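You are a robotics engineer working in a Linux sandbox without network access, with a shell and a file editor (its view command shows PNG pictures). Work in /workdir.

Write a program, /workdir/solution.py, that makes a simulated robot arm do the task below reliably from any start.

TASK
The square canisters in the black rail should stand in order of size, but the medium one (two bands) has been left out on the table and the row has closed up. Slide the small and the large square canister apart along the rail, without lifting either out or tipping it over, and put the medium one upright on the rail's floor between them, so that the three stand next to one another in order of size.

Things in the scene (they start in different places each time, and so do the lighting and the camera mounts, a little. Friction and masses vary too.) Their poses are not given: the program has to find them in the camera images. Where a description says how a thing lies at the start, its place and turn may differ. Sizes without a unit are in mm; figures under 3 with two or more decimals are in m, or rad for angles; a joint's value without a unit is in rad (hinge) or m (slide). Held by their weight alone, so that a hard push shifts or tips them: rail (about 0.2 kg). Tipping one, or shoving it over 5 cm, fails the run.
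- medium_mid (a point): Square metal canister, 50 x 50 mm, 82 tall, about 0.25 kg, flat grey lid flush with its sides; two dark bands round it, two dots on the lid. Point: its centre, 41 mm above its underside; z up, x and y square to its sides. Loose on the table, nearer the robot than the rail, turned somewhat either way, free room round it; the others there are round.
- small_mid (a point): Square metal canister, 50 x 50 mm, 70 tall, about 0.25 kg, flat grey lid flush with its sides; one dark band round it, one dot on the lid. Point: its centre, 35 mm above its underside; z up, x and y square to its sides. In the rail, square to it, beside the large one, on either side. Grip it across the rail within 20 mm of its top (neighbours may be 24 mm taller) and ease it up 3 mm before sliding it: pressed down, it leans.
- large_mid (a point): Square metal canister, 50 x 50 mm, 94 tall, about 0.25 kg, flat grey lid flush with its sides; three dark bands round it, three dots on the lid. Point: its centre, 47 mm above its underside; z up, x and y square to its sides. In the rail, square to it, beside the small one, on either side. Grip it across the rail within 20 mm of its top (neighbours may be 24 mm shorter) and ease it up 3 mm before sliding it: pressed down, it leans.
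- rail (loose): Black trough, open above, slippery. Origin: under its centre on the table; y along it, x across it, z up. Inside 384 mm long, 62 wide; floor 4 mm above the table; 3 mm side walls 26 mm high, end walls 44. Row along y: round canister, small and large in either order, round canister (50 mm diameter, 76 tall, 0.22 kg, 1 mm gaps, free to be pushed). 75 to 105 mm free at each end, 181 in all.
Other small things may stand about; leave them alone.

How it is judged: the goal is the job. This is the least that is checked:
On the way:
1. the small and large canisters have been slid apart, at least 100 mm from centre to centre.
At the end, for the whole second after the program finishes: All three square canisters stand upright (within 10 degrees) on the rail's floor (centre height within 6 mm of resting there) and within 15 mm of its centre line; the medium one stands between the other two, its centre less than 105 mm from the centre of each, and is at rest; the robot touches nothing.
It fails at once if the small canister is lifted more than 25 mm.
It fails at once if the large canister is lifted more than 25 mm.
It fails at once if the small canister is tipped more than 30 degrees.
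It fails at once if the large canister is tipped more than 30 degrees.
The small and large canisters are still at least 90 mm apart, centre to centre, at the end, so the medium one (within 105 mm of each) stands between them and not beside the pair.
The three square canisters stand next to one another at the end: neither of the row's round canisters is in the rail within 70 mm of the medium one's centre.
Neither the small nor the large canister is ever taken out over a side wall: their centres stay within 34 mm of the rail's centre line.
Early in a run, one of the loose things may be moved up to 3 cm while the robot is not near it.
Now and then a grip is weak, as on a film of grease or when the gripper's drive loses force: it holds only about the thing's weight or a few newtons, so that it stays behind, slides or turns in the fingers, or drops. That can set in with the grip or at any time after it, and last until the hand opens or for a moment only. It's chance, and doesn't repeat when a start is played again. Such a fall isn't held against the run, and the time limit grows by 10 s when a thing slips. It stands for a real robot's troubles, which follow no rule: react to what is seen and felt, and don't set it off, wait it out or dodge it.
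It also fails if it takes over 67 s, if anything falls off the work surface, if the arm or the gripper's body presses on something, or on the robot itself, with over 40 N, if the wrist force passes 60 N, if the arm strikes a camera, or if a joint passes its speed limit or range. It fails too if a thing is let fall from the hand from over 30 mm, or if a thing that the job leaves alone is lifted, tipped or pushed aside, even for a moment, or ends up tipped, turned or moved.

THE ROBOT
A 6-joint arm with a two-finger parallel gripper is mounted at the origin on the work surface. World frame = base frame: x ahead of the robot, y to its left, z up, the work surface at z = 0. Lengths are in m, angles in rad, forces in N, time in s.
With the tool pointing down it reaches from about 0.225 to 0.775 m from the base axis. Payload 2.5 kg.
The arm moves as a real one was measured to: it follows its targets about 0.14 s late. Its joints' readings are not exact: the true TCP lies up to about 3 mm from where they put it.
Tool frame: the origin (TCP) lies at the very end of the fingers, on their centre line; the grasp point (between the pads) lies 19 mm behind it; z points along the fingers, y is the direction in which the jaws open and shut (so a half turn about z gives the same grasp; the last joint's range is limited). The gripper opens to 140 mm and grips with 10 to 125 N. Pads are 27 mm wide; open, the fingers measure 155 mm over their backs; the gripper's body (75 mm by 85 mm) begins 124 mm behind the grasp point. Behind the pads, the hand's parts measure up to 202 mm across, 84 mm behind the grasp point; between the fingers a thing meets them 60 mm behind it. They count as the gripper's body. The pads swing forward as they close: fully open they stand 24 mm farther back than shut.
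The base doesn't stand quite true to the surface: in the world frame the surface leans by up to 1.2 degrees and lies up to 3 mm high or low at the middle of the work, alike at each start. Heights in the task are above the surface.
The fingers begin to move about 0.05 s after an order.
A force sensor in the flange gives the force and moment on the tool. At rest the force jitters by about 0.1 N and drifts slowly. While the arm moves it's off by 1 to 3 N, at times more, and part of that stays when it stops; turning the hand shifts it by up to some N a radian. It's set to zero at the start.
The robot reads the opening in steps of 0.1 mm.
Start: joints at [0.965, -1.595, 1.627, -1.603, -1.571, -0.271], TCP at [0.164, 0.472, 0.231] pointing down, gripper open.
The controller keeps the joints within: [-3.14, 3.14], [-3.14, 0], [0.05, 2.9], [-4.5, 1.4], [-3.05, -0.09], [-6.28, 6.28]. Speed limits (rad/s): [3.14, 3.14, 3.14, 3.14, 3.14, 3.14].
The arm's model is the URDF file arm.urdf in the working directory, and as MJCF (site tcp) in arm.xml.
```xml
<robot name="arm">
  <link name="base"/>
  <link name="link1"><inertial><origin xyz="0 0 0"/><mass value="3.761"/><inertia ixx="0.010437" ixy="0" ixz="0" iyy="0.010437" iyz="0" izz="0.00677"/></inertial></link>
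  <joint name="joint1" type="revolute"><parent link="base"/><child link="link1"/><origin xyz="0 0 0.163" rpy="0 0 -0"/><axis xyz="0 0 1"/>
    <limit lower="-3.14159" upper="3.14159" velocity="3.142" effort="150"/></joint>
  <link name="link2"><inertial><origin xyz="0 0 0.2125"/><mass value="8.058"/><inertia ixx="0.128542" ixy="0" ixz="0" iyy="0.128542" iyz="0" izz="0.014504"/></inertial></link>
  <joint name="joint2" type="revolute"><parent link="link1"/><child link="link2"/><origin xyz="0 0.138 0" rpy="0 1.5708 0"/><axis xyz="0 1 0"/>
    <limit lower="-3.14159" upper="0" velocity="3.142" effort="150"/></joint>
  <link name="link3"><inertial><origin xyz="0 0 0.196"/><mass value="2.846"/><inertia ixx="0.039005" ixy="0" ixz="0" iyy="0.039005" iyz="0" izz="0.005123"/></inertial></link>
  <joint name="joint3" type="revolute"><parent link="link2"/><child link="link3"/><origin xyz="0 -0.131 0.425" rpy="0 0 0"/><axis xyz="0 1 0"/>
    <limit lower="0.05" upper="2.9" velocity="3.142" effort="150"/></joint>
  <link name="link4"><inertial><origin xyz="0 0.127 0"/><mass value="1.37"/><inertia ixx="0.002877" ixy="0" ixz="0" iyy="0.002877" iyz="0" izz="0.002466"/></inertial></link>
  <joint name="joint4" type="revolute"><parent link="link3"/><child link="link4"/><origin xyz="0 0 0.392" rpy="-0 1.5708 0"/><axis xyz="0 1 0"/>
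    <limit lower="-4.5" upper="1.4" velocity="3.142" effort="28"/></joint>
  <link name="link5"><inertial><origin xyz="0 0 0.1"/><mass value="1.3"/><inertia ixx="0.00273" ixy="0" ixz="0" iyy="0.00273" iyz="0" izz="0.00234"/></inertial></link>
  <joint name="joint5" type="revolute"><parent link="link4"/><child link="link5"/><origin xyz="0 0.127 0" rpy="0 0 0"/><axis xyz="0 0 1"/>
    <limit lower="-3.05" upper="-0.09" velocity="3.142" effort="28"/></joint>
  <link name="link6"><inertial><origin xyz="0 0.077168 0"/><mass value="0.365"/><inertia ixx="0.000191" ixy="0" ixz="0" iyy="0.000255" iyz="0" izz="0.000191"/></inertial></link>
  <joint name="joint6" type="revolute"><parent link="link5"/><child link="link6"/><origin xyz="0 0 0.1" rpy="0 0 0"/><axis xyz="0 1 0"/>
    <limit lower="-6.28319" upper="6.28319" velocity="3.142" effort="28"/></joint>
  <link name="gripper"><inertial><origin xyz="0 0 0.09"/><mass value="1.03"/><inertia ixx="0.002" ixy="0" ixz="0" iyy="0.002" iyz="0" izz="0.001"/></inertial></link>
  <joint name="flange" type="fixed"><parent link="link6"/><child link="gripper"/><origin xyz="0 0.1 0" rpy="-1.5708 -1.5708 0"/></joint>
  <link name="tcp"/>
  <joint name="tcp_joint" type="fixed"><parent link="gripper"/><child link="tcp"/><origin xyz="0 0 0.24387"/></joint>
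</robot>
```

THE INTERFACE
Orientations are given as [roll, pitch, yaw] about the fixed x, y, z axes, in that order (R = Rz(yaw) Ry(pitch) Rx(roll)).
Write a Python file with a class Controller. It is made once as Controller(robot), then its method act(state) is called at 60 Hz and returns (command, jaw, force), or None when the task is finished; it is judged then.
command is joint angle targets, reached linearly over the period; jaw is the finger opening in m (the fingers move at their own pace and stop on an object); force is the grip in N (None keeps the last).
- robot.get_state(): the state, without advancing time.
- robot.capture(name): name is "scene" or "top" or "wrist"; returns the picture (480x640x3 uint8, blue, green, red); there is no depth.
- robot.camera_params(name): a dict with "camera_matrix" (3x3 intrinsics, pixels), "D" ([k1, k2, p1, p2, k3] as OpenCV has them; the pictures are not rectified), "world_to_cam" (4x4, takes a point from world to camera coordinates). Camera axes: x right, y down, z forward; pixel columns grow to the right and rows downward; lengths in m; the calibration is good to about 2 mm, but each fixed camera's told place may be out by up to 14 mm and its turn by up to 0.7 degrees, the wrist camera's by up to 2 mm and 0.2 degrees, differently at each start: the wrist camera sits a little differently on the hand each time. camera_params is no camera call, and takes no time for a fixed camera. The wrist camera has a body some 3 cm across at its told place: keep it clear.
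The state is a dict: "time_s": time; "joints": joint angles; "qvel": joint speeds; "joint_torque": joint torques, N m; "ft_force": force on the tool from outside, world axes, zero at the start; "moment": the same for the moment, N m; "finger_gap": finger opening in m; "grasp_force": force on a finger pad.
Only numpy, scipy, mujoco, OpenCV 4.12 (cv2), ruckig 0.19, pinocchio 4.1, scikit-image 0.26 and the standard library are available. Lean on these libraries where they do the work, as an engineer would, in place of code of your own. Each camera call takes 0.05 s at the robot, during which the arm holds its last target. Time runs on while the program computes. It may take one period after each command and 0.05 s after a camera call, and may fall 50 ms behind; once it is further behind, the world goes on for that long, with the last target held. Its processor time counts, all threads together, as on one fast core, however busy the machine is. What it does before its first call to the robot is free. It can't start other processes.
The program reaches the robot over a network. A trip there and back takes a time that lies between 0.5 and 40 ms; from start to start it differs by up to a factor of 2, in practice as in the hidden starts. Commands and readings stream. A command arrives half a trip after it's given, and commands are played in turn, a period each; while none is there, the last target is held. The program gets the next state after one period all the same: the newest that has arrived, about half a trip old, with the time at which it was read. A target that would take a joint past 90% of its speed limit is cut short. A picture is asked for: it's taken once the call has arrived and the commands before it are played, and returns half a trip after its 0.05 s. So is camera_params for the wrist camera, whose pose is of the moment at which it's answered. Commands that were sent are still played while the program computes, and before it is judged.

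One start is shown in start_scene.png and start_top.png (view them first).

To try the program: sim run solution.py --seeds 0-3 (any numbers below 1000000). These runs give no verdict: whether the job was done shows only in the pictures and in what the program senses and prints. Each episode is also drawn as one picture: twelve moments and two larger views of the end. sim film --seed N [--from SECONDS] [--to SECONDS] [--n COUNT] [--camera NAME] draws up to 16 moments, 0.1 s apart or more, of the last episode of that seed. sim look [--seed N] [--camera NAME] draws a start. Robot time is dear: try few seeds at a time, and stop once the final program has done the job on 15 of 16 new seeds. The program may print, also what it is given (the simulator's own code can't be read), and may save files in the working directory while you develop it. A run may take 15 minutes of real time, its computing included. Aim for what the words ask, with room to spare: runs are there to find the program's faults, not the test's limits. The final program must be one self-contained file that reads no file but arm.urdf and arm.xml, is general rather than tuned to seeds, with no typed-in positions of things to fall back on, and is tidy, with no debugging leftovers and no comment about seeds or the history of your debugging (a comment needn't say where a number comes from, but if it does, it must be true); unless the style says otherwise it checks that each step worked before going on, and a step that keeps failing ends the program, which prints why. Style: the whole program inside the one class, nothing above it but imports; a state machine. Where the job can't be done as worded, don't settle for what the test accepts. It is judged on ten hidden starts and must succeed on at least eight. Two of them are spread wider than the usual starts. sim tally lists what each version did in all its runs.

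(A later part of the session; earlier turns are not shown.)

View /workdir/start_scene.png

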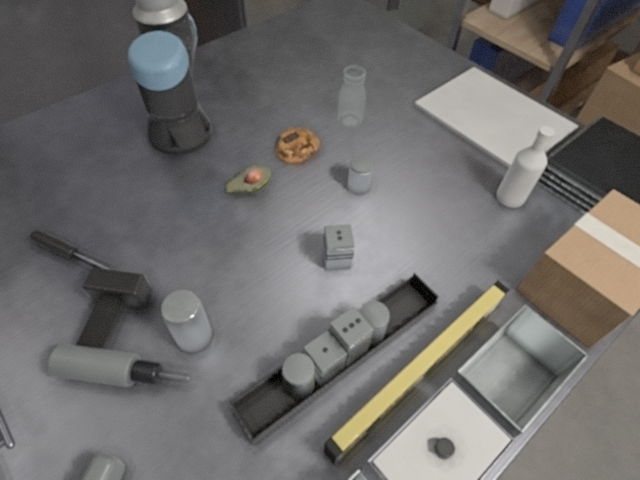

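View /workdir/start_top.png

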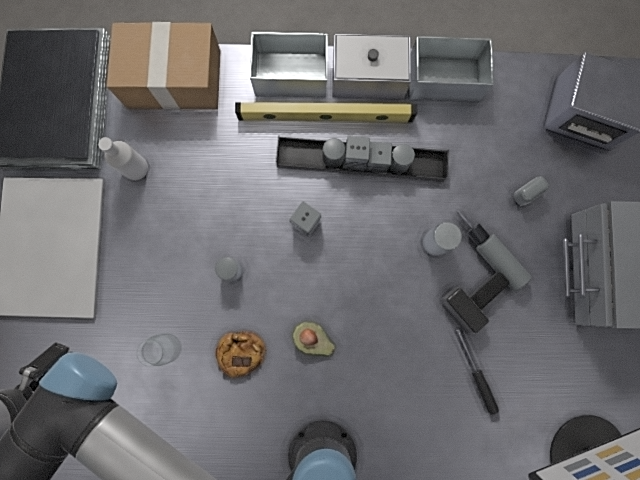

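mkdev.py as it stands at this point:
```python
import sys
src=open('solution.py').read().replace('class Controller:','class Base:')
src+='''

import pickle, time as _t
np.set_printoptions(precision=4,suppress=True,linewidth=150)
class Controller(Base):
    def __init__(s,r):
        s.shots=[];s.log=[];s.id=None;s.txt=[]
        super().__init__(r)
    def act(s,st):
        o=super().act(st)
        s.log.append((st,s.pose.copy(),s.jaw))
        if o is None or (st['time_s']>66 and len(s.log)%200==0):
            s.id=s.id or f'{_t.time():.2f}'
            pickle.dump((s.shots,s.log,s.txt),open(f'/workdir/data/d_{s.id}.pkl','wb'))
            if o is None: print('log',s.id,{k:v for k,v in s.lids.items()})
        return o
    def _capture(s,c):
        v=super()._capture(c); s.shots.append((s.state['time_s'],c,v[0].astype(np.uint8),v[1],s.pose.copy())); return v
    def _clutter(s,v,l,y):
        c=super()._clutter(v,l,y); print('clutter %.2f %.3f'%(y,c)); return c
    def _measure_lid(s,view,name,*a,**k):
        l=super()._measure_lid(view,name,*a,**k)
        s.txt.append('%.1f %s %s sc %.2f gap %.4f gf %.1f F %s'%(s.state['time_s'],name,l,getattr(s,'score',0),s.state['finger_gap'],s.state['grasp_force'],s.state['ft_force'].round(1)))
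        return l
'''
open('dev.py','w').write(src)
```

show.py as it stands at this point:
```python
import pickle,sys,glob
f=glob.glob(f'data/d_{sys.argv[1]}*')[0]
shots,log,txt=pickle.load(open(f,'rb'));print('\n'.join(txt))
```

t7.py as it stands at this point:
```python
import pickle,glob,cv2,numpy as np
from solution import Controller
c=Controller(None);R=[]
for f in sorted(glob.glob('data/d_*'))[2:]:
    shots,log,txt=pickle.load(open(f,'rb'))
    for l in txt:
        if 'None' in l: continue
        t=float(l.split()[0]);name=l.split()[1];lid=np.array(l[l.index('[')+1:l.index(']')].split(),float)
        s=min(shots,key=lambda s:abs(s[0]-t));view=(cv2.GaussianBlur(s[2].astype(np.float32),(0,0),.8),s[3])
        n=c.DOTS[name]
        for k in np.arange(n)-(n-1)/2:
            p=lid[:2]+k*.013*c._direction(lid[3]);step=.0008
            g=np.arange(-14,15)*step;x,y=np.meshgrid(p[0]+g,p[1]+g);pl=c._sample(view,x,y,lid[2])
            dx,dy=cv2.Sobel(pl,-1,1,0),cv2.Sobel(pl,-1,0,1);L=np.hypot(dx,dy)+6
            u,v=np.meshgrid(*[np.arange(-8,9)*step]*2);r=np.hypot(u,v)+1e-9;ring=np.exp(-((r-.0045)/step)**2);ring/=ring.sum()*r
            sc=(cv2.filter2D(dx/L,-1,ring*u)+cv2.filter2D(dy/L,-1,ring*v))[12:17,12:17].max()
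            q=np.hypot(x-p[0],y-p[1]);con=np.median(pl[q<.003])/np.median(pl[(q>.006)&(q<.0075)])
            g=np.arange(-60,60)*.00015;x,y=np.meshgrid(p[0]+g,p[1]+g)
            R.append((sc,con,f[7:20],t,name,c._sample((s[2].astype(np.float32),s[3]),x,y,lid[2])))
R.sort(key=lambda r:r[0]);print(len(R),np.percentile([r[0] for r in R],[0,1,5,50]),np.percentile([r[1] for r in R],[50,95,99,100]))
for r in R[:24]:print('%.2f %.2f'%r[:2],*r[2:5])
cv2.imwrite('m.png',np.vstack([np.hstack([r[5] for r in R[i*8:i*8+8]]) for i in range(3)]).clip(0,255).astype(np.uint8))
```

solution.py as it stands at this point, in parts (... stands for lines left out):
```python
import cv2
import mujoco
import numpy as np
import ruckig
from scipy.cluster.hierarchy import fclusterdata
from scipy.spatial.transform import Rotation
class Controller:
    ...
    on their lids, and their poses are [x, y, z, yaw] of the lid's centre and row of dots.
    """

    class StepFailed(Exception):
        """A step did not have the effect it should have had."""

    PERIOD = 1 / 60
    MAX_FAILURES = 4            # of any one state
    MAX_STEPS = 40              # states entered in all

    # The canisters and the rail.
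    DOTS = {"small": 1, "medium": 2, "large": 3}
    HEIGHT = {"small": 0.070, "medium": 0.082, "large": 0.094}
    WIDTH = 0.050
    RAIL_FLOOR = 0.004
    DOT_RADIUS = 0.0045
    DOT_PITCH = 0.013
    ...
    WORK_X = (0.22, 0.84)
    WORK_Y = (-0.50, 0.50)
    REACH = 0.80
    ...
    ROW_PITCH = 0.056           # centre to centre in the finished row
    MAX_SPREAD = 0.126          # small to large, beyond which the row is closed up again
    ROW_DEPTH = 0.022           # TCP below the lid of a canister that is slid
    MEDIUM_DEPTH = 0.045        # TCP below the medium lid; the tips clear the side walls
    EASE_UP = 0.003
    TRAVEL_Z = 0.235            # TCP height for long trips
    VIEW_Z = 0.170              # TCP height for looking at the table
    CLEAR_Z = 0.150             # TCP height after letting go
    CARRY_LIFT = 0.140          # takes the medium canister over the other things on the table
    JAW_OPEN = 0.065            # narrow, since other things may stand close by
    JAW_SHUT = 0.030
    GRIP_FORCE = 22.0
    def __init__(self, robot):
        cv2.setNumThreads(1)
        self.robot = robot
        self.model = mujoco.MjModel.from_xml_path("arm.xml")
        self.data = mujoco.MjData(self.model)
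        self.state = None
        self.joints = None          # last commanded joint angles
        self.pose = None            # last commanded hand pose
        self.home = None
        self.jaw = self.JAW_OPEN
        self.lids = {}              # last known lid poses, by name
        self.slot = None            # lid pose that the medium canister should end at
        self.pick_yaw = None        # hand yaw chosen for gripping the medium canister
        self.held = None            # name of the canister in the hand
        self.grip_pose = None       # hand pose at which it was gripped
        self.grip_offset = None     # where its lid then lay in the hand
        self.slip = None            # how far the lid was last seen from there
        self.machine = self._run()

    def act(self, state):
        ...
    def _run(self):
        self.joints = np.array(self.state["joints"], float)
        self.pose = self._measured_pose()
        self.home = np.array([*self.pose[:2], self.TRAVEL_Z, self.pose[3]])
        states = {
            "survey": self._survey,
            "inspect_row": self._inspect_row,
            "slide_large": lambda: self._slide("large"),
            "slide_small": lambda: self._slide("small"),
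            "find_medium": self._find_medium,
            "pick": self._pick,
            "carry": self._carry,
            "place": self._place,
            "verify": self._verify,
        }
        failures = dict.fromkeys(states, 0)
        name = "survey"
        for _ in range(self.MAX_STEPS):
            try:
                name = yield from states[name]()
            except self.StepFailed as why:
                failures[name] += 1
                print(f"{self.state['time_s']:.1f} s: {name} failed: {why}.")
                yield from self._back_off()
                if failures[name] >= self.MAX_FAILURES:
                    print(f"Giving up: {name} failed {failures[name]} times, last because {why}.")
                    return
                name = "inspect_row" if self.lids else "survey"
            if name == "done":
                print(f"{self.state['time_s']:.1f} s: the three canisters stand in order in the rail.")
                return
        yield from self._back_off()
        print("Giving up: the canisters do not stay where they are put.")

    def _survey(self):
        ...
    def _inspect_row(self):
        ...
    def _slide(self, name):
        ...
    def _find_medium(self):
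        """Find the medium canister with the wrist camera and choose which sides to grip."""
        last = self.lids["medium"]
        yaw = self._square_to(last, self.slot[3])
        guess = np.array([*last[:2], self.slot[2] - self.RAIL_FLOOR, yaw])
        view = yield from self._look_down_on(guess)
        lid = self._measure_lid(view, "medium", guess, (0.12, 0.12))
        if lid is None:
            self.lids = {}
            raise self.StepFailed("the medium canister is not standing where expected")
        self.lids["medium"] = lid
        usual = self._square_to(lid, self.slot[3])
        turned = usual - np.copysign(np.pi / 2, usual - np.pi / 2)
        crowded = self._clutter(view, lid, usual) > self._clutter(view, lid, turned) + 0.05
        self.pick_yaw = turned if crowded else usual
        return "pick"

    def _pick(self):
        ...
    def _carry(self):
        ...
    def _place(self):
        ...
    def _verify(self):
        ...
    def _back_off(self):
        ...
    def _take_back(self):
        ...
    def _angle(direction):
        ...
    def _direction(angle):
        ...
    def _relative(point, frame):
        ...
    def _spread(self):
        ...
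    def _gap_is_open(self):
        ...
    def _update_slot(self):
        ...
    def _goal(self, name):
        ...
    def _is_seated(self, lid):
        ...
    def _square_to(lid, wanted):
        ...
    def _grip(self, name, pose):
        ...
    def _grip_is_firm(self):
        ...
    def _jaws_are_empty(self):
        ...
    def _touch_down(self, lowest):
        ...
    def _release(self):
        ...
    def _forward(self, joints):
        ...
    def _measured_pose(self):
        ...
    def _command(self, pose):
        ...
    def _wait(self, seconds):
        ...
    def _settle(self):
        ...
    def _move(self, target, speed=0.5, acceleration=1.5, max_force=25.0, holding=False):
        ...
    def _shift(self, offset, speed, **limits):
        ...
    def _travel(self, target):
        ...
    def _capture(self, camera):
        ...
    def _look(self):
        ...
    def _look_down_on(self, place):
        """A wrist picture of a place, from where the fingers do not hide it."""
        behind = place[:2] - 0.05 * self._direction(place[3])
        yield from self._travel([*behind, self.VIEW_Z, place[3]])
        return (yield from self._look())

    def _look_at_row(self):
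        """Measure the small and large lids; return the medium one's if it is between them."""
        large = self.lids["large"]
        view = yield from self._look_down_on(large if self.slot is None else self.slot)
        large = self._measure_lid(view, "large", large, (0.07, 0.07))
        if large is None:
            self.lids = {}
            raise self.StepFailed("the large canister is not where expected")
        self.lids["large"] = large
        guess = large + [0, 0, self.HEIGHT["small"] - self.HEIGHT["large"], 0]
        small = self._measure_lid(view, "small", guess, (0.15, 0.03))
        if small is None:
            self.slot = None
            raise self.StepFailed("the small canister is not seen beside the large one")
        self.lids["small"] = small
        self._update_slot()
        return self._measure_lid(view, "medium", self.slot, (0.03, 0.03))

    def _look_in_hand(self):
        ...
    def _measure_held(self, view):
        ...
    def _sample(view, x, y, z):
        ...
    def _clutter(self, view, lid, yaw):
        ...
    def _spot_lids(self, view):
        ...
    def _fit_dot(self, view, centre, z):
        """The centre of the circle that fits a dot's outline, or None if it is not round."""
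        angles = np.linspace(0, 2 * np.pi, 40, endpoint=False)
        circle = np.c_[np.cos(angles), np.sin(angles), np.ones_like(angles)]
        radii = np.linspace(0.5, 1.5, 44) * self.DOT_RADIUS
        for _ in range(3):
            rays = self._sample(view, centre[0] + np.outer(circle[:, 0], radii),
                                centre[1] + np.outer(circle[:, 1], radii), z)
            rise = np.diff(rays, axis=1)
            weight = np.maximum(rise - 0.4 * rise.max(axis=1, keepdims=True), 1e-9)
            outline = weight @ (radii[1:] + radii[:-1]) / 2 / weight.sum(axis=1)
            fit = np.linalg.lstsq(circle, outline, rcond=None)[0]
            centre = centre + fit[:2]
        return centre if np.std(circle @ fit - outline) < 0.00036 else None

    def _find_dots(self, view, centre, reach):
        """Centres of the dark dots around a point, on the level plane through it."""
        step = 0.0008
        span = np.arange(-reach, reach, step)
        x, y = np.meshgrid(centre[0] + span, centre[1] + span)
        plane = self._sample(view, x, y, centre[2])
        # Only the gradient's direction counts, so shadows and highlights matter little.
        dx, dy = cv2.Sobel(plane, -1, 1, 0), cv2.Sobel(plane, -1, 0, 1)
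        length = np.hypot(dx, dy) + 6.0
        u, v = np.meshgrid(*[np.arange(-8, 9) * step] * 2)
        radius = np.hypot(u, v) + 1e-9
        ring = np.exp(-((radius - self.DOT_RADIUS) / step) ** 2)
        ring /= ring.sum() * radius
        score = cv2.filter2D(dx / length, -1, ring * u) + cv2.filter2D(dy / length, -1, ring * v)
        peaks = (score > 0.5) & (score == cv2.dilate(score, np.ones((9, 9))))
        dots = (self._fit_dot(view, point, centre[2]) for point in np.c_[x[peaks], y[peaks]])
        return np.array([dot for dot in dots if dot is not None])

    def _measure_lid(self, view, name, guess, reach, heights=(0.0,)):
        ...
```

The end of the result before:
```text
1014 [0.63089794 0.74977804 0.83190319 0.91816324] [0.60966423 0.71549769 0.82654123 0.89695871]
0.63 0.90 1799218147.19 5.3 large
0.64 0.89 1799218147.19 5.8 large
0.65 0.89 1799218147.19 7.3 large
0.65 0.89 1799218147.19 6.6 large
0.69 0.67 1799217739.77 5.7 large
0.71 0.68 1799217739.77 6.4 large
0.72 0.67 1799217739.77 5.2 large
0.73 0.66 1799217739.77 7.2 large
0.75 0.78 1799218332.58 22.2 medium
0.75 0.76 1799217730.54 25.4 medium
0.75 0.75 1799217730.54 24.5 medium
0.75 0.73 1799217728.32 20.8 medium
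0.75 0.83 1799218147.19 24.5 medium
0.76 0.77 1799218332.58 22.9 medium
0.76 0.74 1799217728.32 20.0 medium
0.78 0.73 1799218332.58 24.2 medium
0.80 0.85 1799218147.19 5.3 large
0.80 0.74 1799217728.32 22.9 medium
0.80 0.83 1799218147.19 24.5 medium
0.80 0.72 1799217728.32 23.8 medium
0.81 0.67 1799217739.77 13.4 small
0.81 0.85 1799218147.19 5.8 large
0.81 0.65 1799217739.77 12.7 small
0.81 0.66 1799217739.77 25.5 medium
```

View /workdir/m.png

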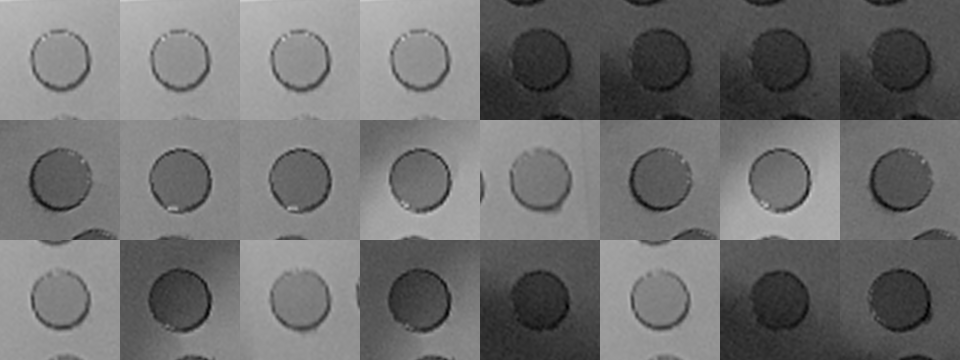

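```bash
cd /workdir; python - <<'E'
s=open('solution.py').read()
i=s.index("        # Only the gradient's"); j=s.index("        dots = (self._fit_dot")
s=s[:i]+'''        # Edges are scored only on whether they run round a circle, whichever side is darker:
        # a dot may lie in deep shadow, or be washed out to a thin outline by glare.
        dx, dy = cv2.Sobel(plane, -1, 1, 0), cv2.Sobel(plane, -1, 0, 1)
        power = dx * dx + dy * dy + 60.0
        u, v = np.meshgrid(*[np.arange(-8, 9) * step] * 2)
        ring = np.exp(-((np.hypot(u, v) - self.DOT_RADIUS) / step) ** 2)
        ring /= ring.sum()
        turn = 2 * np.arctan2(v, u)
        score = (cv2.filter2D((dx * dx - dy * dy) / power, -1, ring * np.cos(turn))
                 + cv2.filter2D(2 * dx * dy / power, -1, ring * np.sin(turn)))
        peaks = (score > 0.4) & (score == cv2.dilate(score, np.ones((9, 9))))
'''+s[j:]
s=s.replace("turned) + 0.05","turned) + 0.12").replace("Centres of the dark dots","Centres of the lid dots")
open('solution.py','w').write(s)
s=open('t7.py').read()
s=s.replace("sc=(cv2.filter2D(dx/L,-1,ring*u)+cv2.filter2D(dy/L,-1,ring*v))","ring=ring*r;T=2*np.arctan2(v,u);L=dx*dx+dy*dy+60;sc=(cv2.filter2D((dx*dx-dy*dy)/L,-1,ring*np.cos(T))+cv2.filter2D(2*dx*dy/L,-1,ring*np.sin(T)))")
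open('t7.py','w').write(s)
E
python t7.py | head -8
cat > t8.py <<'E'
import pickle,glob,cv2,numpy as np,time
src=open('solution.py').read().replace("        return centre if np.std(circle @ fit - outline)","        LOG.append((np.std(circle @ fit - outline),centre))\n        return centre if np.std(circle @ fit - outline)")
LOG=[];exec(src);c=Controller(None);bad=0;N=0;T=[];F=[];tt=[]
for f in sorted(glob.glob('data/d_*'))[2:]:
    shots,log,txt=pickle.load(open(f,'rb'))
    for l in txt:
        if 'None' in l: continue
        t=float(l.split()[0]);name=l.split()[1];lid=np.array(l[l.index('[')+1:l.index(']')].split(),float)
        s=min(shots,key=lambda s:abs(s[0]-t));LOG.clear();t0=time.time()
        o=c._measure_lid((s[2].astype(np.float32),s[3]),name,lid+[.002,.001,.002*(name!='small'),0],(.015,.015));N+=1;tt.append(time.time()-t0)
        if o is None or np.abs(o-lid)[:3].max()>.002: bad+=1;print(f,l,o)
        for e,p in LOG:
            d=np.linalg.norm(p-lid[:2])
            if d<.016:T.append(e)
            elif d<.034:F.append(e)
print(N,bad,np.percentile(T,[50,99,100])*1e3,len(F),np.sort(F)[:10]*1e3,max(tt))
E
python t8.py
```

```text
1014 [0.6963647  0.78992151 0.84985992 0.93915552] [0.60966423 0.71549769 0.82654123 0.89695871]
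0.70 0.90 1799218147.19 5.3 large
0.70 0.68 1799217739.77 6.4 large
0.71 0.66 1799217739.77 7.2 large
0.71 0.89 1799218147.19 5.8 large
0.71 0.89 1799218147.19 6.6 large
0.72 0.67 1799217739.77 5.2 large
0.73 0.67 1799217739.77 5.7 large
503 0 [0.10583117 0.22399107 1.09111643] 276 [0.07789967 0.10016185 0.1212932  0.12682355 0.1439387  0.19805041
 0.45615322 0.48648719 0.50146151 0.50346963] 0.007949352264404297
```

```bash
cd /workdir; python - <<'E'
s=open('solution.py').read()
a='''        dots = (self._fit_dot(view, point, centre[2]) for point in np.c_[x[peaks], y[peaks]])
        return np.array([dot for dot in dots if dot is not None])
'''
assert a in s
s=s.replace(a,'''        dots = []
        for point in np.c_[x[peaks], y[peaks]]:
            dot = self._fit_dot(view, point, centre[2])
            if dot is not None and all(np.linalg.norm(dot - other) > self.DOT_RADIUS for other in dots):
                dots.append(dot)
        return np.array(dots)
''')
open('solution.py','w').write(s)
E
python t8.py | cut -c1-60; sim run solution.py --seeds 100-107
```

```text
503 0 [0.10583117 0.22399107 1.09111643] 276 [0.07789967 0.1
 0.45615322 0.48648719 0.50146151 0.50346963] 0.007998704910
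seed 100: ran (31.37 s, 0.49 s of it while the program computed)
  peaks (forces smoothed over 0.04 s; joint_speed as a share of its limit): {'wrist_N': 5.28, 'joint_speed': 0.64}
  printed:
    29.9 s: the three canisters stand in order in the rail.
seed 101: ran (30.6 s, 0.5 s of it while the program computed)
  peaks (forces smoothed over 0.04 s; joint_speed as a share of its limit): {'wrist_N': 5.53, 'joint_speed': 0.61}
  printed:
    29.1 s: the three canisters stand in order in the rail.
seed 102: ran (30.55 s, 0.38 s of it while the program computed)
  peaks (forces smoothed over 0.04 s; joint_speed as a share of its limit): {'wrist_N': 5.42, 'joint_speed': 0.64}
  printed:
    29.1 s: the three canisters stand in order in the rail.
seed 103: ran (29.91 s, 0.4 s of it while the program computed)
  peaks (forces smoothed over 0.04 s; joint_speed as a share of its limit): {'wrist_N': 6.22, 'joint_speed': 0.62}
  printed:
    28.5 s: the three canisters stand in order in the rail.
seed 104: ran (51.63 s, 0.6 s of it while the program computed)
  peaks (forces smoothed over 0.04 s; joint_speed as a share of its limit): {'wrist_N': 8.77, 'joint_speed': 0.55}
  printed:
    16.3 s: inspect_row failed: the small canister is not seen beside the large one.
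    30.5 s: inspect_row failed: the small canister is not seen beside the large one.
    38.2 s: inspect_row failed: the small canister is not seen beside the large one.
    48.0 s: slide_large failed: the jaws did not shut squarely on the large canister.
    49.9 s: inspect_row failed: the small canister is not seen beside the large one.
    Giving up: inspect_row failed 4 times, last because the small canister is not seen beside the large one.
seed 105: ran (38.23 s, 0.37 s of it while the program computed)
  peaks (forces smoothed over 0.04 s; joint_speed as a share of its limit): {'wrist_N': 7.52, 'joint_speed': 0.58}
  printed:
    21.2 s: pick failed: the medium canister slips in the fingers.
    36.8 s: the three canisters stand in order in the rail.
seed 106: ran (36.85 s, 0.55 s of it while the program computed)
  peaks (forces smoothed over 0.04 s; joint_speed as a share of its limit): {'wrist_N': 6.83, 'joint_speed': 0.58}
  printed:
    12.6 s: slide_small failed: the small canister slips in the fingers.
    35.4 s: the three canisters stand in order in the rail.
seed 107: ran (31.08 s, 0.5 s of it while the program computed)
  peaks (forces smoothed over 0.04 s; joint_speed as a share of its limit): {'wrist_N': 5.2, 'joint_speed': 0.61}
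  printed:
    29.6 s: the three canisters stand in order in the rail.
seed 100 drawn, picture: /workdir/pics/film_34_100.png
seed 101 drawn, picture: /workdir/pics/film_34_101.png
seed 102 drawn, picture: /workdir/pics/film_34_102.png
seed 103 drawn, picture: /workdir/pics/film_34_103.png
seed 104 drawn, picture: /workdir/pics/film_34_104.png
seed 105 drawn, picture: /workdir/pics/film_34_105.png
seed 106 drawn, picture: /workdir/pics/film_34_106.png
seed 107 drawn, picture: /workdir/pics/film_34_107.png
8 run
```

View /workdir/pics/film_34_104.png

```bash
cd /workdir; sim film --seed 104 --from 9 --to 24 --n 16 --camera wrist
```

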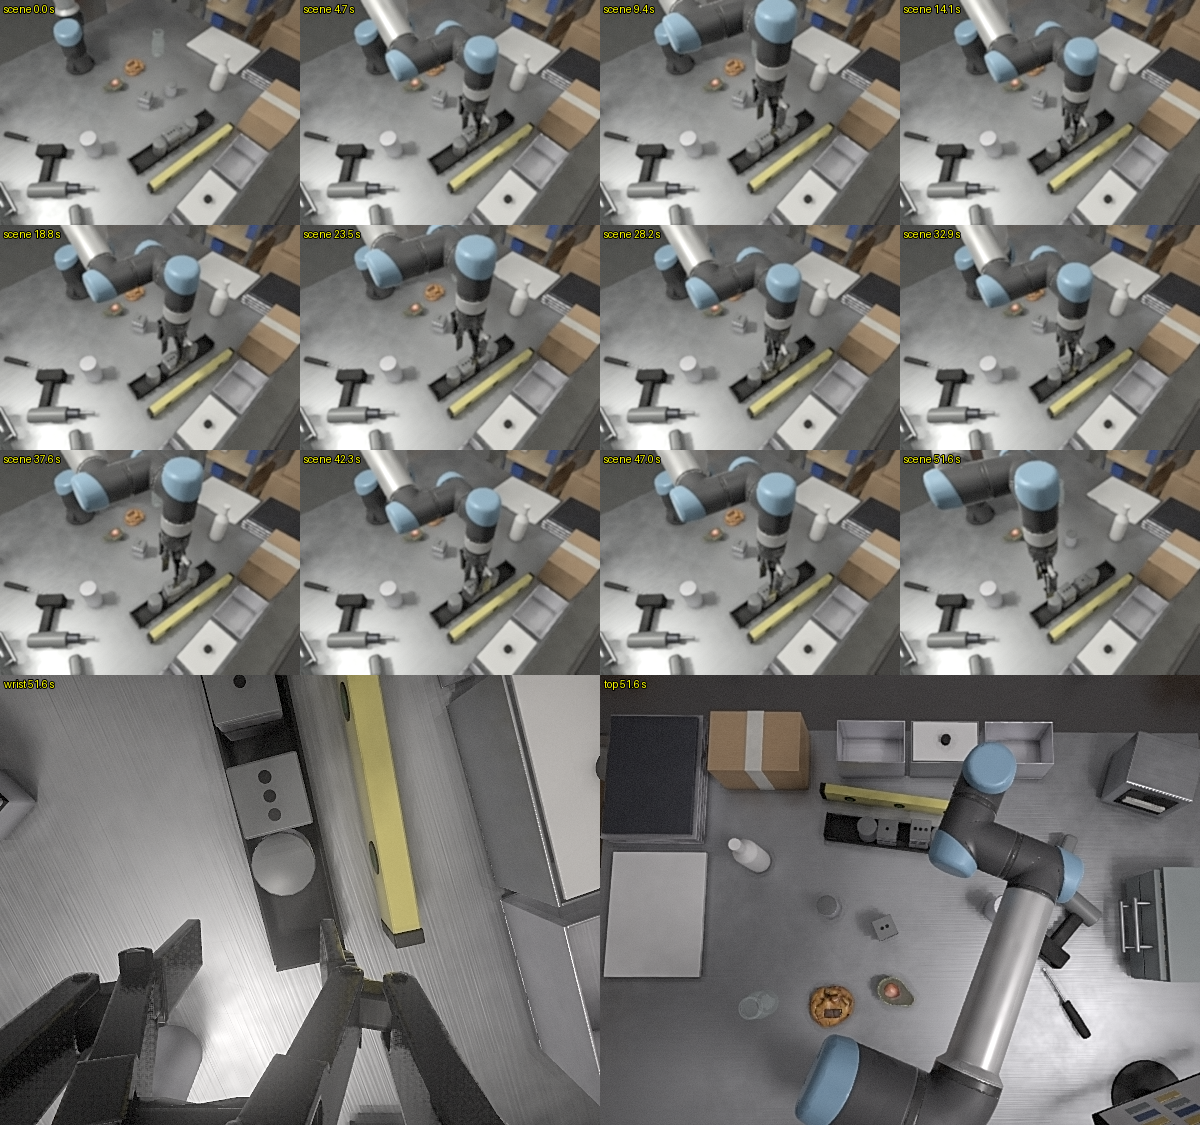

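```text
picture: /workdir/pics/part_2_104.png
```

View /workdir/pics/part_2_104.png

```bash
cd /workdir; python mkdev.py; sed -i 's/MAX_FAILURES = 4 /MAX_FAILURES = 2 /' dev.py; sim run dev.py --seeds 104 | tee o.txt; python show.py $(grep -o 'log [0-9.]*' o.txt | cut -c5-)
```

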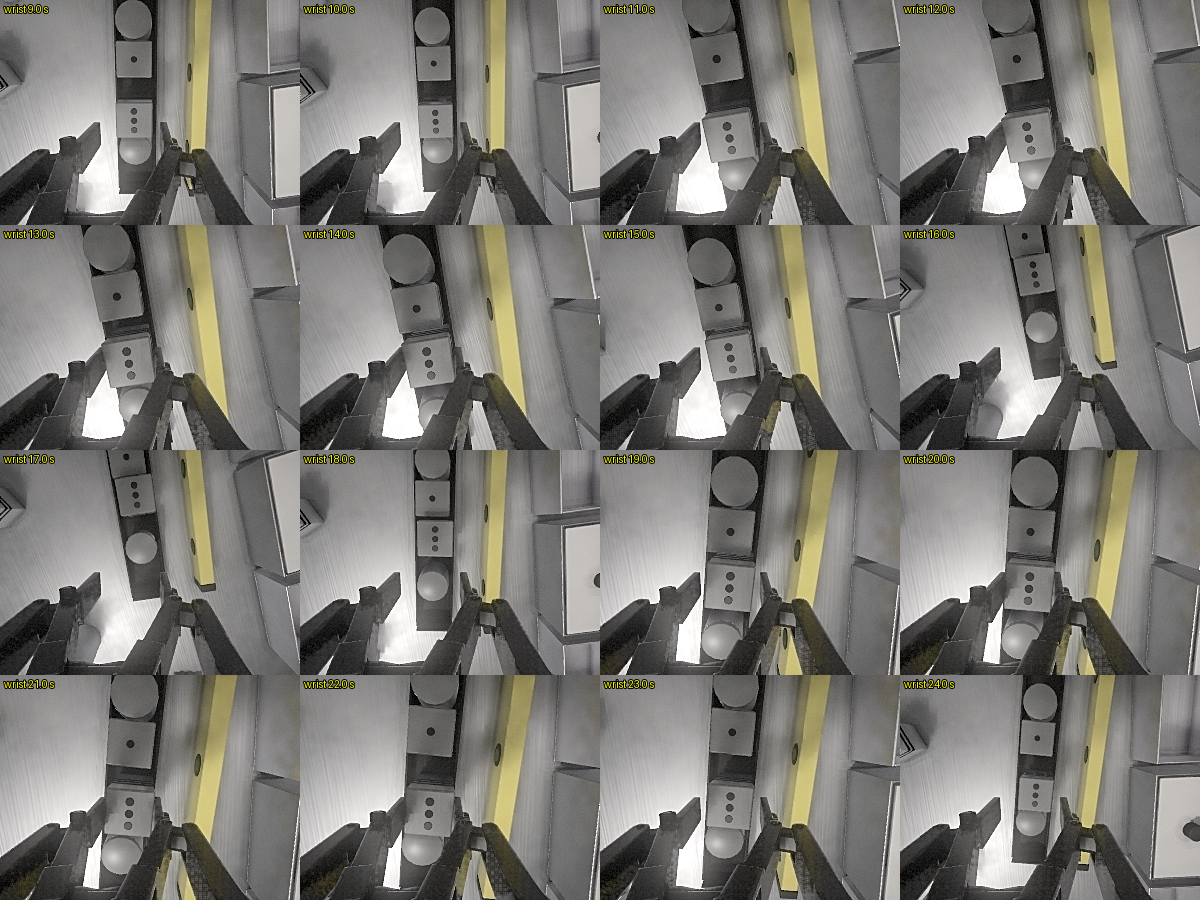

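```text
seed 104: ran (29.85 s, 0.52 s of it while the program computed)
  peaks (forces smoothed over 0.04 s; joint_speed as a share of its limit): {'wrist_N': 4.68, 'joint_speed': 0.55}
  printed:
    16.4 s: inspect_row failed: the small canister is not seen beside the large one.
    26.2 s: slide_large failed: the jaws did not shut squarely on the large canister.
    28.1 s: inspect_row failed: the small canister is not seen beside the large one.
    Giving up: inspect_row failed 2 times, last because the small canister is not seen beside the large one.
    log 1799218599.22 {'large': array([ 0.6478, -0.0333,  0.0994,  1.4314]), 'medium': array([0.424, 0.073, 0.082, 1.885]), 'small': array([ 0.6242, -0.0894,  0.0758,  1.4354])}
seed 104 drawn, picture: /workdir/pics/film_35_104.png
1 run
3.1 large [ 0.6441 -0.0013  0.0984  1.4226] sc 0.00 gap 0.0649 gf 0.0 F [-0.6  0.5  0.3]
3.1 small [0.6515 0.049  0.0744 1.4226] sc 0.00 gap 0.0649 gf 0.0 F [-0.6  0.5  0.3]
3.1 medium None sc 0.00 gap 0.0649 gf 0.0 F [-0.6  0.5  0.3]
5.1 large [ 0.6435 -0.001   0.0991  1.4199] sc 0.00 gap 0.0490 gf 23.4 F [0.  0.4 2. ]
5.6 large [ 0.6432 -0.001   0.1016  1.42  ] sc 0.00 gap 0.0490 gf 23.1 F [ 0.1  0.5 -2.6]
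6.3 large [ 0.6414 -0.0161  0.1016  1.4205] sc 0.00 gap 0.0490 gf 23.1 F [ 0.1  1.4 -2.5]
7.1 large [ 0.6396 -0.0316  0.1016  1.4204] sc 0.00 gap 0.0490 gf 23.1 F [-0.4  0.8 -2.2]
9.6 large [ 0.6402 -0.0312  0.1     1.4187] sc 0.00 gap 0.0649 gf 0.0 F [-0.4  0.1 -0.4]
9.6 small [ 0.6214 -0.0883  0.076   1.4187] sc 0.00 gap 0.0649 gf 0.0 F [-0.4  0.1 -0.4]
9.6 medium None sc 0.00 gap 0.0649 gf 0.0 F [-0.4  0.1 -0.4]
11.6 large [ 0.6397 -0.0313  0.0993  1.4101] sc 0.00 gap 0.0529 gf 20.3 F [-0.1  0.1  3. ]
12.1 large [ 0.6393 -0.0312  0.1016  1.4102] sc 0.00 gap 0.0529 gf 20.3 F [-0.3  0.2 -2.9]
12.8 large [ 0.6437 -0.0189  0.1017  1.4105] sc 0.00 gap 0.0529 gf 20.3 F [ 0.1  0.3 -2.4]
13.5 large [ 0.6482 -0.0066  0.1017  1.4108] sc 0.00 gap 0.0529 gf 20.3 F [-0.3 -0.3 -2.7]
16.4 large [ 0.6489 -0.0067  0.0984  1.42  ] sc 0.00 gap 0.0649 gf 0.0 F [-0.6 -0.   0. ]
16.4 small None sc 0.00 gap 0.0649 gf 0.0 F [-0.6 -0.   0. ]
17.6 large [ 0.649  -0.0065  0.0989  1.4228] sc 0.00 gap 0.0649 gf 0.0 F [-0.1  0.2  0.3]
17.6 small [0.6515 0.0493 0.0749 1.4228] sc 0.00 gap 0.0649 gf 0.0 F [-0.1  0.2  0.3]
17.6 medium None sc 0.00 gap 0.0649 gf 0.0 F [-0.1  0.2  0.3]
19.6 large [ 0.6485 -0.0067  0.099   1.4268] sc 0.00 gap 0.0511 gf 21.3 F [0.2 0.5 2.7]
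20.1 large [ 0.6482 -0.0065  0.1017  1.4274] sc 0.00 gap 0.0511 gf 21.0 F [ 0.1  0.9 -2.7]
20.9 large [ 0.6476 -0.021   0.1     1.4307] sc 0.00 gap 0.0511 gf 21.1 F [-1.4  1.7 -2.5]
21.6 large [ 0.6477 -0.0345  0.1     1.4305] sc 0.00 gap 0.0511 gf 21.1 F [-1.6  1.9 -2.8]
24.1 large [ 0.6478 -0.0331  0.0998  1.4354] sc 0.00 gap 0.0649 gf 0.0 F [-0.   0.4 -0.2]
24.1 small [ 0.6242 -0.0894  0.0758  1.4354] sc 0.00 gap 0.0649 gf 0.0 F [-0.   0.4 -0.2]
24.1 medium None sc 0.00 gap 0.0649 gf 0.0 F [-0.   0.4 -0.2]
28.1 large [ 0.6478 -0.0333  0.0994  1.4314] sc 0.00 gap 0.0649 gf 0.0 F [ 0.1 -0.4  0.1]
28.1 small None sc 0.00 gap 0.0649 gf 0.0 F [ 0.1 -0.4  0.1]
```

```bash
cd /workdir; python - <<'E'
s=open('solution.py').read()
def rep(a,b):
    global s
    assert s.count(a)==1,a
    s=s.replace(a,b)
rep('''or None if it is not round."""''','''or None if it is no dot."""''')
rep('''        return centre if np.std(circle @ fit - outline) < 0.00036 else None
''','''        is_round = np.std(circle @ fit - outline) < 0.00036
        has_dark_rim = np.median(rise.max(axis=1)) > 0.7
        return centre if is_round and has_dark_rim else None
''')
rep('''        guess = large + [0, 0, self.HEIGHT["small"] - self.HEIGHT["large"], 0]
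        small = self._measure_lid(view, "small", guess, (0.15, 0.03))
        if small is None:
            self.slot = None
''','''        height = large[2] - self.HEIGHT["large"] + self.HEIGHT["small"]
        lane = np.array([*large[:2], height, large[3] if self.slot is None else self.slot[3]])
        small = self._measure_lid(view, "small", lane, (0.15, 0.015))
        if small is None:
''')
rep('''        """A wrist picture of a place, from where the fingers do not hide it."""
        behind = place[:2] - 0.05 * self._direction(place[3])
''','''        """A wrist picture of a place, clear of the fingers; each failure shifts the viewpoint."""
        distance = (0.05, 0.03, 0.065)[sum(self.failures.values()) % 3]
        behind = place[:2] - distance * self._direction(place[3])
''')
rep("        failures = dict.fromkeys(states, 0)\n","        self.failures = dict.fromkeys(states, 0)\n")
rep("                failures[name] += 1","                self.failures[name] += 1")
rep("if failures[name] >=","if self.failures[name] >=")
rep("failed {failures[name]} times, last because {why}.","keeps failing, last because {why}.")
rep("        self.machine = self._run()","        self.failures = {}          # count by state\n        self.machine = self._run()")
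open('solution.py','w').write(s)
E
cat > t9.py <<'E'
import pickle,glob,cv2,numpy as np
src=open('solution.py').read().replace("        is_round = ","        LOG.append((np.std(circle @ fit - outline),np.median(rise.max(axis=1)),fit[2],*centre))\n        is_round = ")
LOG=[];exec(src);c=Controller(None);A=[]
for f in sorted(glob.glob('data/d_*')):
    shots,log,txt=pickle.load(open(f,'rb'))
    for s in shots:
        if s[1]!='wrist' or s[4][2]<.145: continue
        LOG.clear();v=(cv2.GaussianBlur(s[2].astype(np.float32),(0,0),.8),s[3]);c._find_dots(v,[*s[4][:2],.085],.2)
        for e,r,rad,x,y in LOG:
            if e<.00036:
                g=np.arange(-25,25)*.0004;X,Y=np.meshgrid(x+g,y+g);A.append((r,e,rad,f[7:20],s[0],c._sample(v,X,Y,.085)))
A.sort(key=lambda a:a[0]);print(len(A),np.histogram([a[0] for a in A],[-9,0,.2,.4,.6,.8,1,1.5,2,3,99])[0])
B=[a for a in A if a[0]>.05][:120];print([round(float(b[0]),2) for b in B[::20]])
cv2.imwrite('m.png',cv2.resize(np.vstack([np.hstack([r[5] for r in B[i*20:i*20+20]]) for i in range(6)]).clip(0,255).astype(np.uint8),None,fx=1.6,fy=1.6))
print([round(float(b[0]),2) for b in B[:40]])
E
python t9.py; sed -i 's/        return centre if np.std(circle @ fit - outline)/        is_round = /g; s/LOG.append((np.std(circle @ fit - outline),centre))/LOG.append((np.median(rise.max(axis=1)),centre))/; s/\[50,99,100\])\*1e3/[0,.2,1,50])/' t8.py; python t8.py | cut -c1-200
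```

View /workdir/m.png

```text
687 [ 12   0   0   0   0   0   0   0  13 662]
[2.06, 3.15, 3.37, 3.53, 3.69, 3.89]
[2.06, 2.63, 2.63, 2.65, 2.67, 2.69, 2.7, 2.8, 2.81, 2.85, 2.88, 2.97, 2.97, 3.01, 3.05, 3.05, 3.05, 3.07, 3.13, 3.13, 3.15, 3.16, 3.17, 3.19, 3.19, 3.19, 3.21, 3.25, 3.25, 3.26, 3.26, 3.28, 3.29, 3.32, 3.34, 3.34, 3.35, 3.36, 3.36, 3.37]
data/d_1799218599.22.pkl 9.6 small [ 0.6214 -0.0883  0.076   1.4187] sc 0.00 gap 0.0649 gf 0.0 F [-0.4  0.1 -0.4] None
data/d_1799218599.22.pkl 24.1 small [ 0.6242 -0.0894  0.0758  1.4354] sc 0.00 gap 0.0649 gf 0.0 F [-0.   0.4 -0.2] None
525 2 [-0.17417145  0.21368054  2.67277931  5.79333115] 292 [113.73901 205.40237 209.03778 213.95111 219.80667 227.0546  246.58966
 247.42508 258.70514 261.12366] 0.009624481201171875
```

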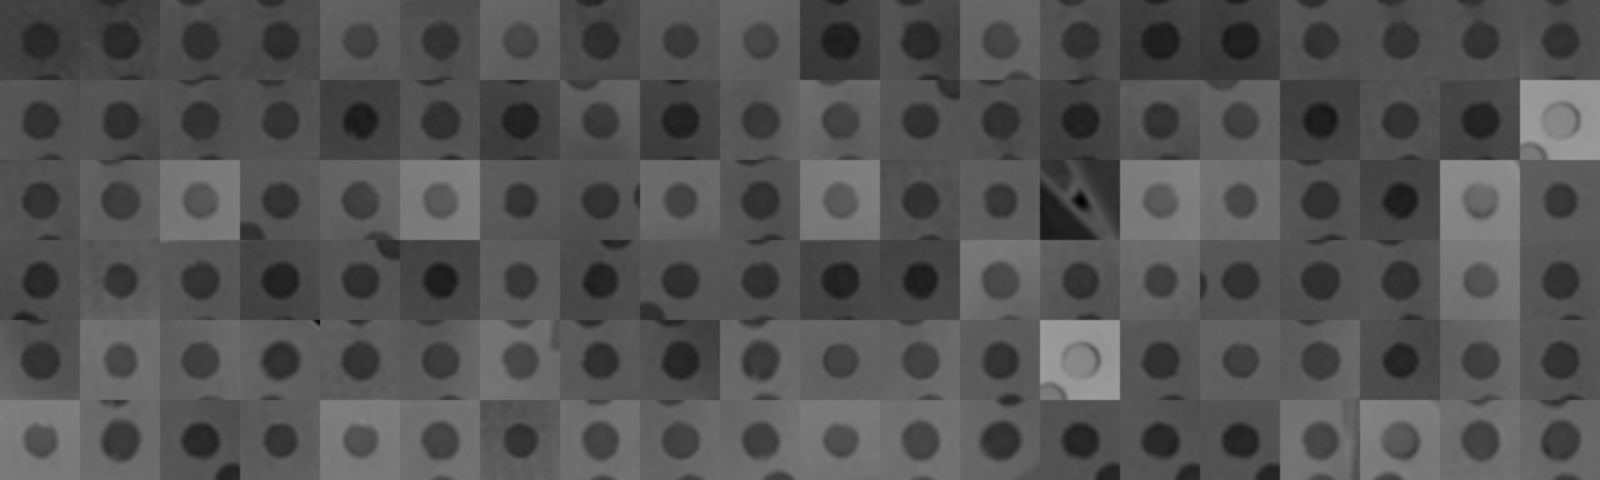

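```bash
cd /workdir; python - <<'E'
s=open('solution.py').read()
a='''        is_round = np.std(circle @ fit - outline) < 0.00036
'''
assert a in s
s=s.replace(a,'''        is_round = np.std(circle @ fit - outline) < 0.00036 and fit[2] > 0.75 * self.DOT_RADIUS
''')
open('solution.py','w').write(s)
E
python t9.py | head -1; sim run solution.py --seeds 104 | grep -v drawn;  sim run solution.py --seeds 200-207
```

```text
687 [ 12   0   0   0   0   0   0   0  13 662]
seed 104: ran (30.72 s, 0.46 s of it while the program computed)
  peaks (forces smoothed over 0.04 s; joint_speed as a share of its limit): {'wrist_N': 8.61, 'joint_speed': 0.55}
  printed:
    29.3 s: the three canisters stand in order in the rail.
1 run
seed 200: ran (30.51 s, 0.55 s of it while the program computed)
  peaks (forces smoothed over 0.04 s; joint_speed as a share of its limit): {'wrist_N': 6.9, 'joint_speed': 0.56}
  printed:
    29.0 s: the three canisters stand in order in the rail.
seed 201: ran (35.02 s, 0.47 s of it while the program computed)
  peaks (forces smoothed over 0.04 s; joint_speed as a share of its limit): {'wrist_N': 4.94, 'joint_speed': 0.63}
  printed:
    12.6 s: slide_small failed: the small canister slips in the fingers.
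    33.5 s: the three canisters stand in order in the rail.
seed 202: ran (31.87 s, 0.58 s of it while the program computed)
  peaks (forces smoothed over 0.04 s; joint_speed as a share of its limit): {'wrist_N': 10.3, 'joint_speed': 0.61}
  printed:
    30.4 s: the three canisters stand in order in the rail.
seed 203: ran (30.74 s, 0.44 s of it while the program computed)
  peaks (forces smoothed over 0.04 s; joint_speed as a share of its limit): {'wrist_N': 5.35, 'joint_speed': 0.54}
  printed:
    29.3 s: the three canisters stand in order in the rail.
seed 204: ran (30.71 s, 0.39 s of it while the program computed)
  peaks (forces smoothed over 0.04 s; joint_speed as a share of its limit): {'wrist_N': 5.68, 'joint_speed': 0.56}
  printed:
    29.2 s: the three canisters stand in order in the rail.
seed 205: ran (30.44 s, 0.39 s of it while the program computed)
  peaks (forces smoothed over 0.04 s; joint_speed as a share of its limit): {'wrist_N': 11.63, 'joint_speed': 0.55}
  printed:
    29.0 s: the three canisters stand in order in the rail.
seed 206: ran (30.02 s, 0.4 s of it while the program computed)
  peaks (forces smoothed over 0.04 s; joint_speed as a share of its limit): {'wrist_N': 5.07, 'joint_speed': 0.55}
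  printed:
    28.6 s: the three canisters stand in order in the rail.
seed 207: ran (30.09 s, 0.48 s of it while the program computed)
  peaks (forces smoothed over 0.04 s; joint_speed as a share of its limit): {'wrist_N': 7.2, 'joint_speed': 0.54}
  printed:
    28.6 s: the three canisters stand in order in the rail.
seed 200 drawn, picture: /workdir/pics/film_44_200.png
seed 201 drawn, picture: /workdir/pics/film_44_201.png
seed 202 drawn, picture: /workdir/pics/film_44_202.png
seed 203 drawn, picture: /workdir/pics/film_44_203.png
seed 204 drawn, picture: /workdir/pics/film_44_204.png
seed 205 drawn, picture: /workdir/pics/film_44_205.png
seed 206 drawn, picture: /workdir/pics/film_44_206.png
seed 207 drawn, picture: /workdir/pics/film_44_207.png
8 run
```

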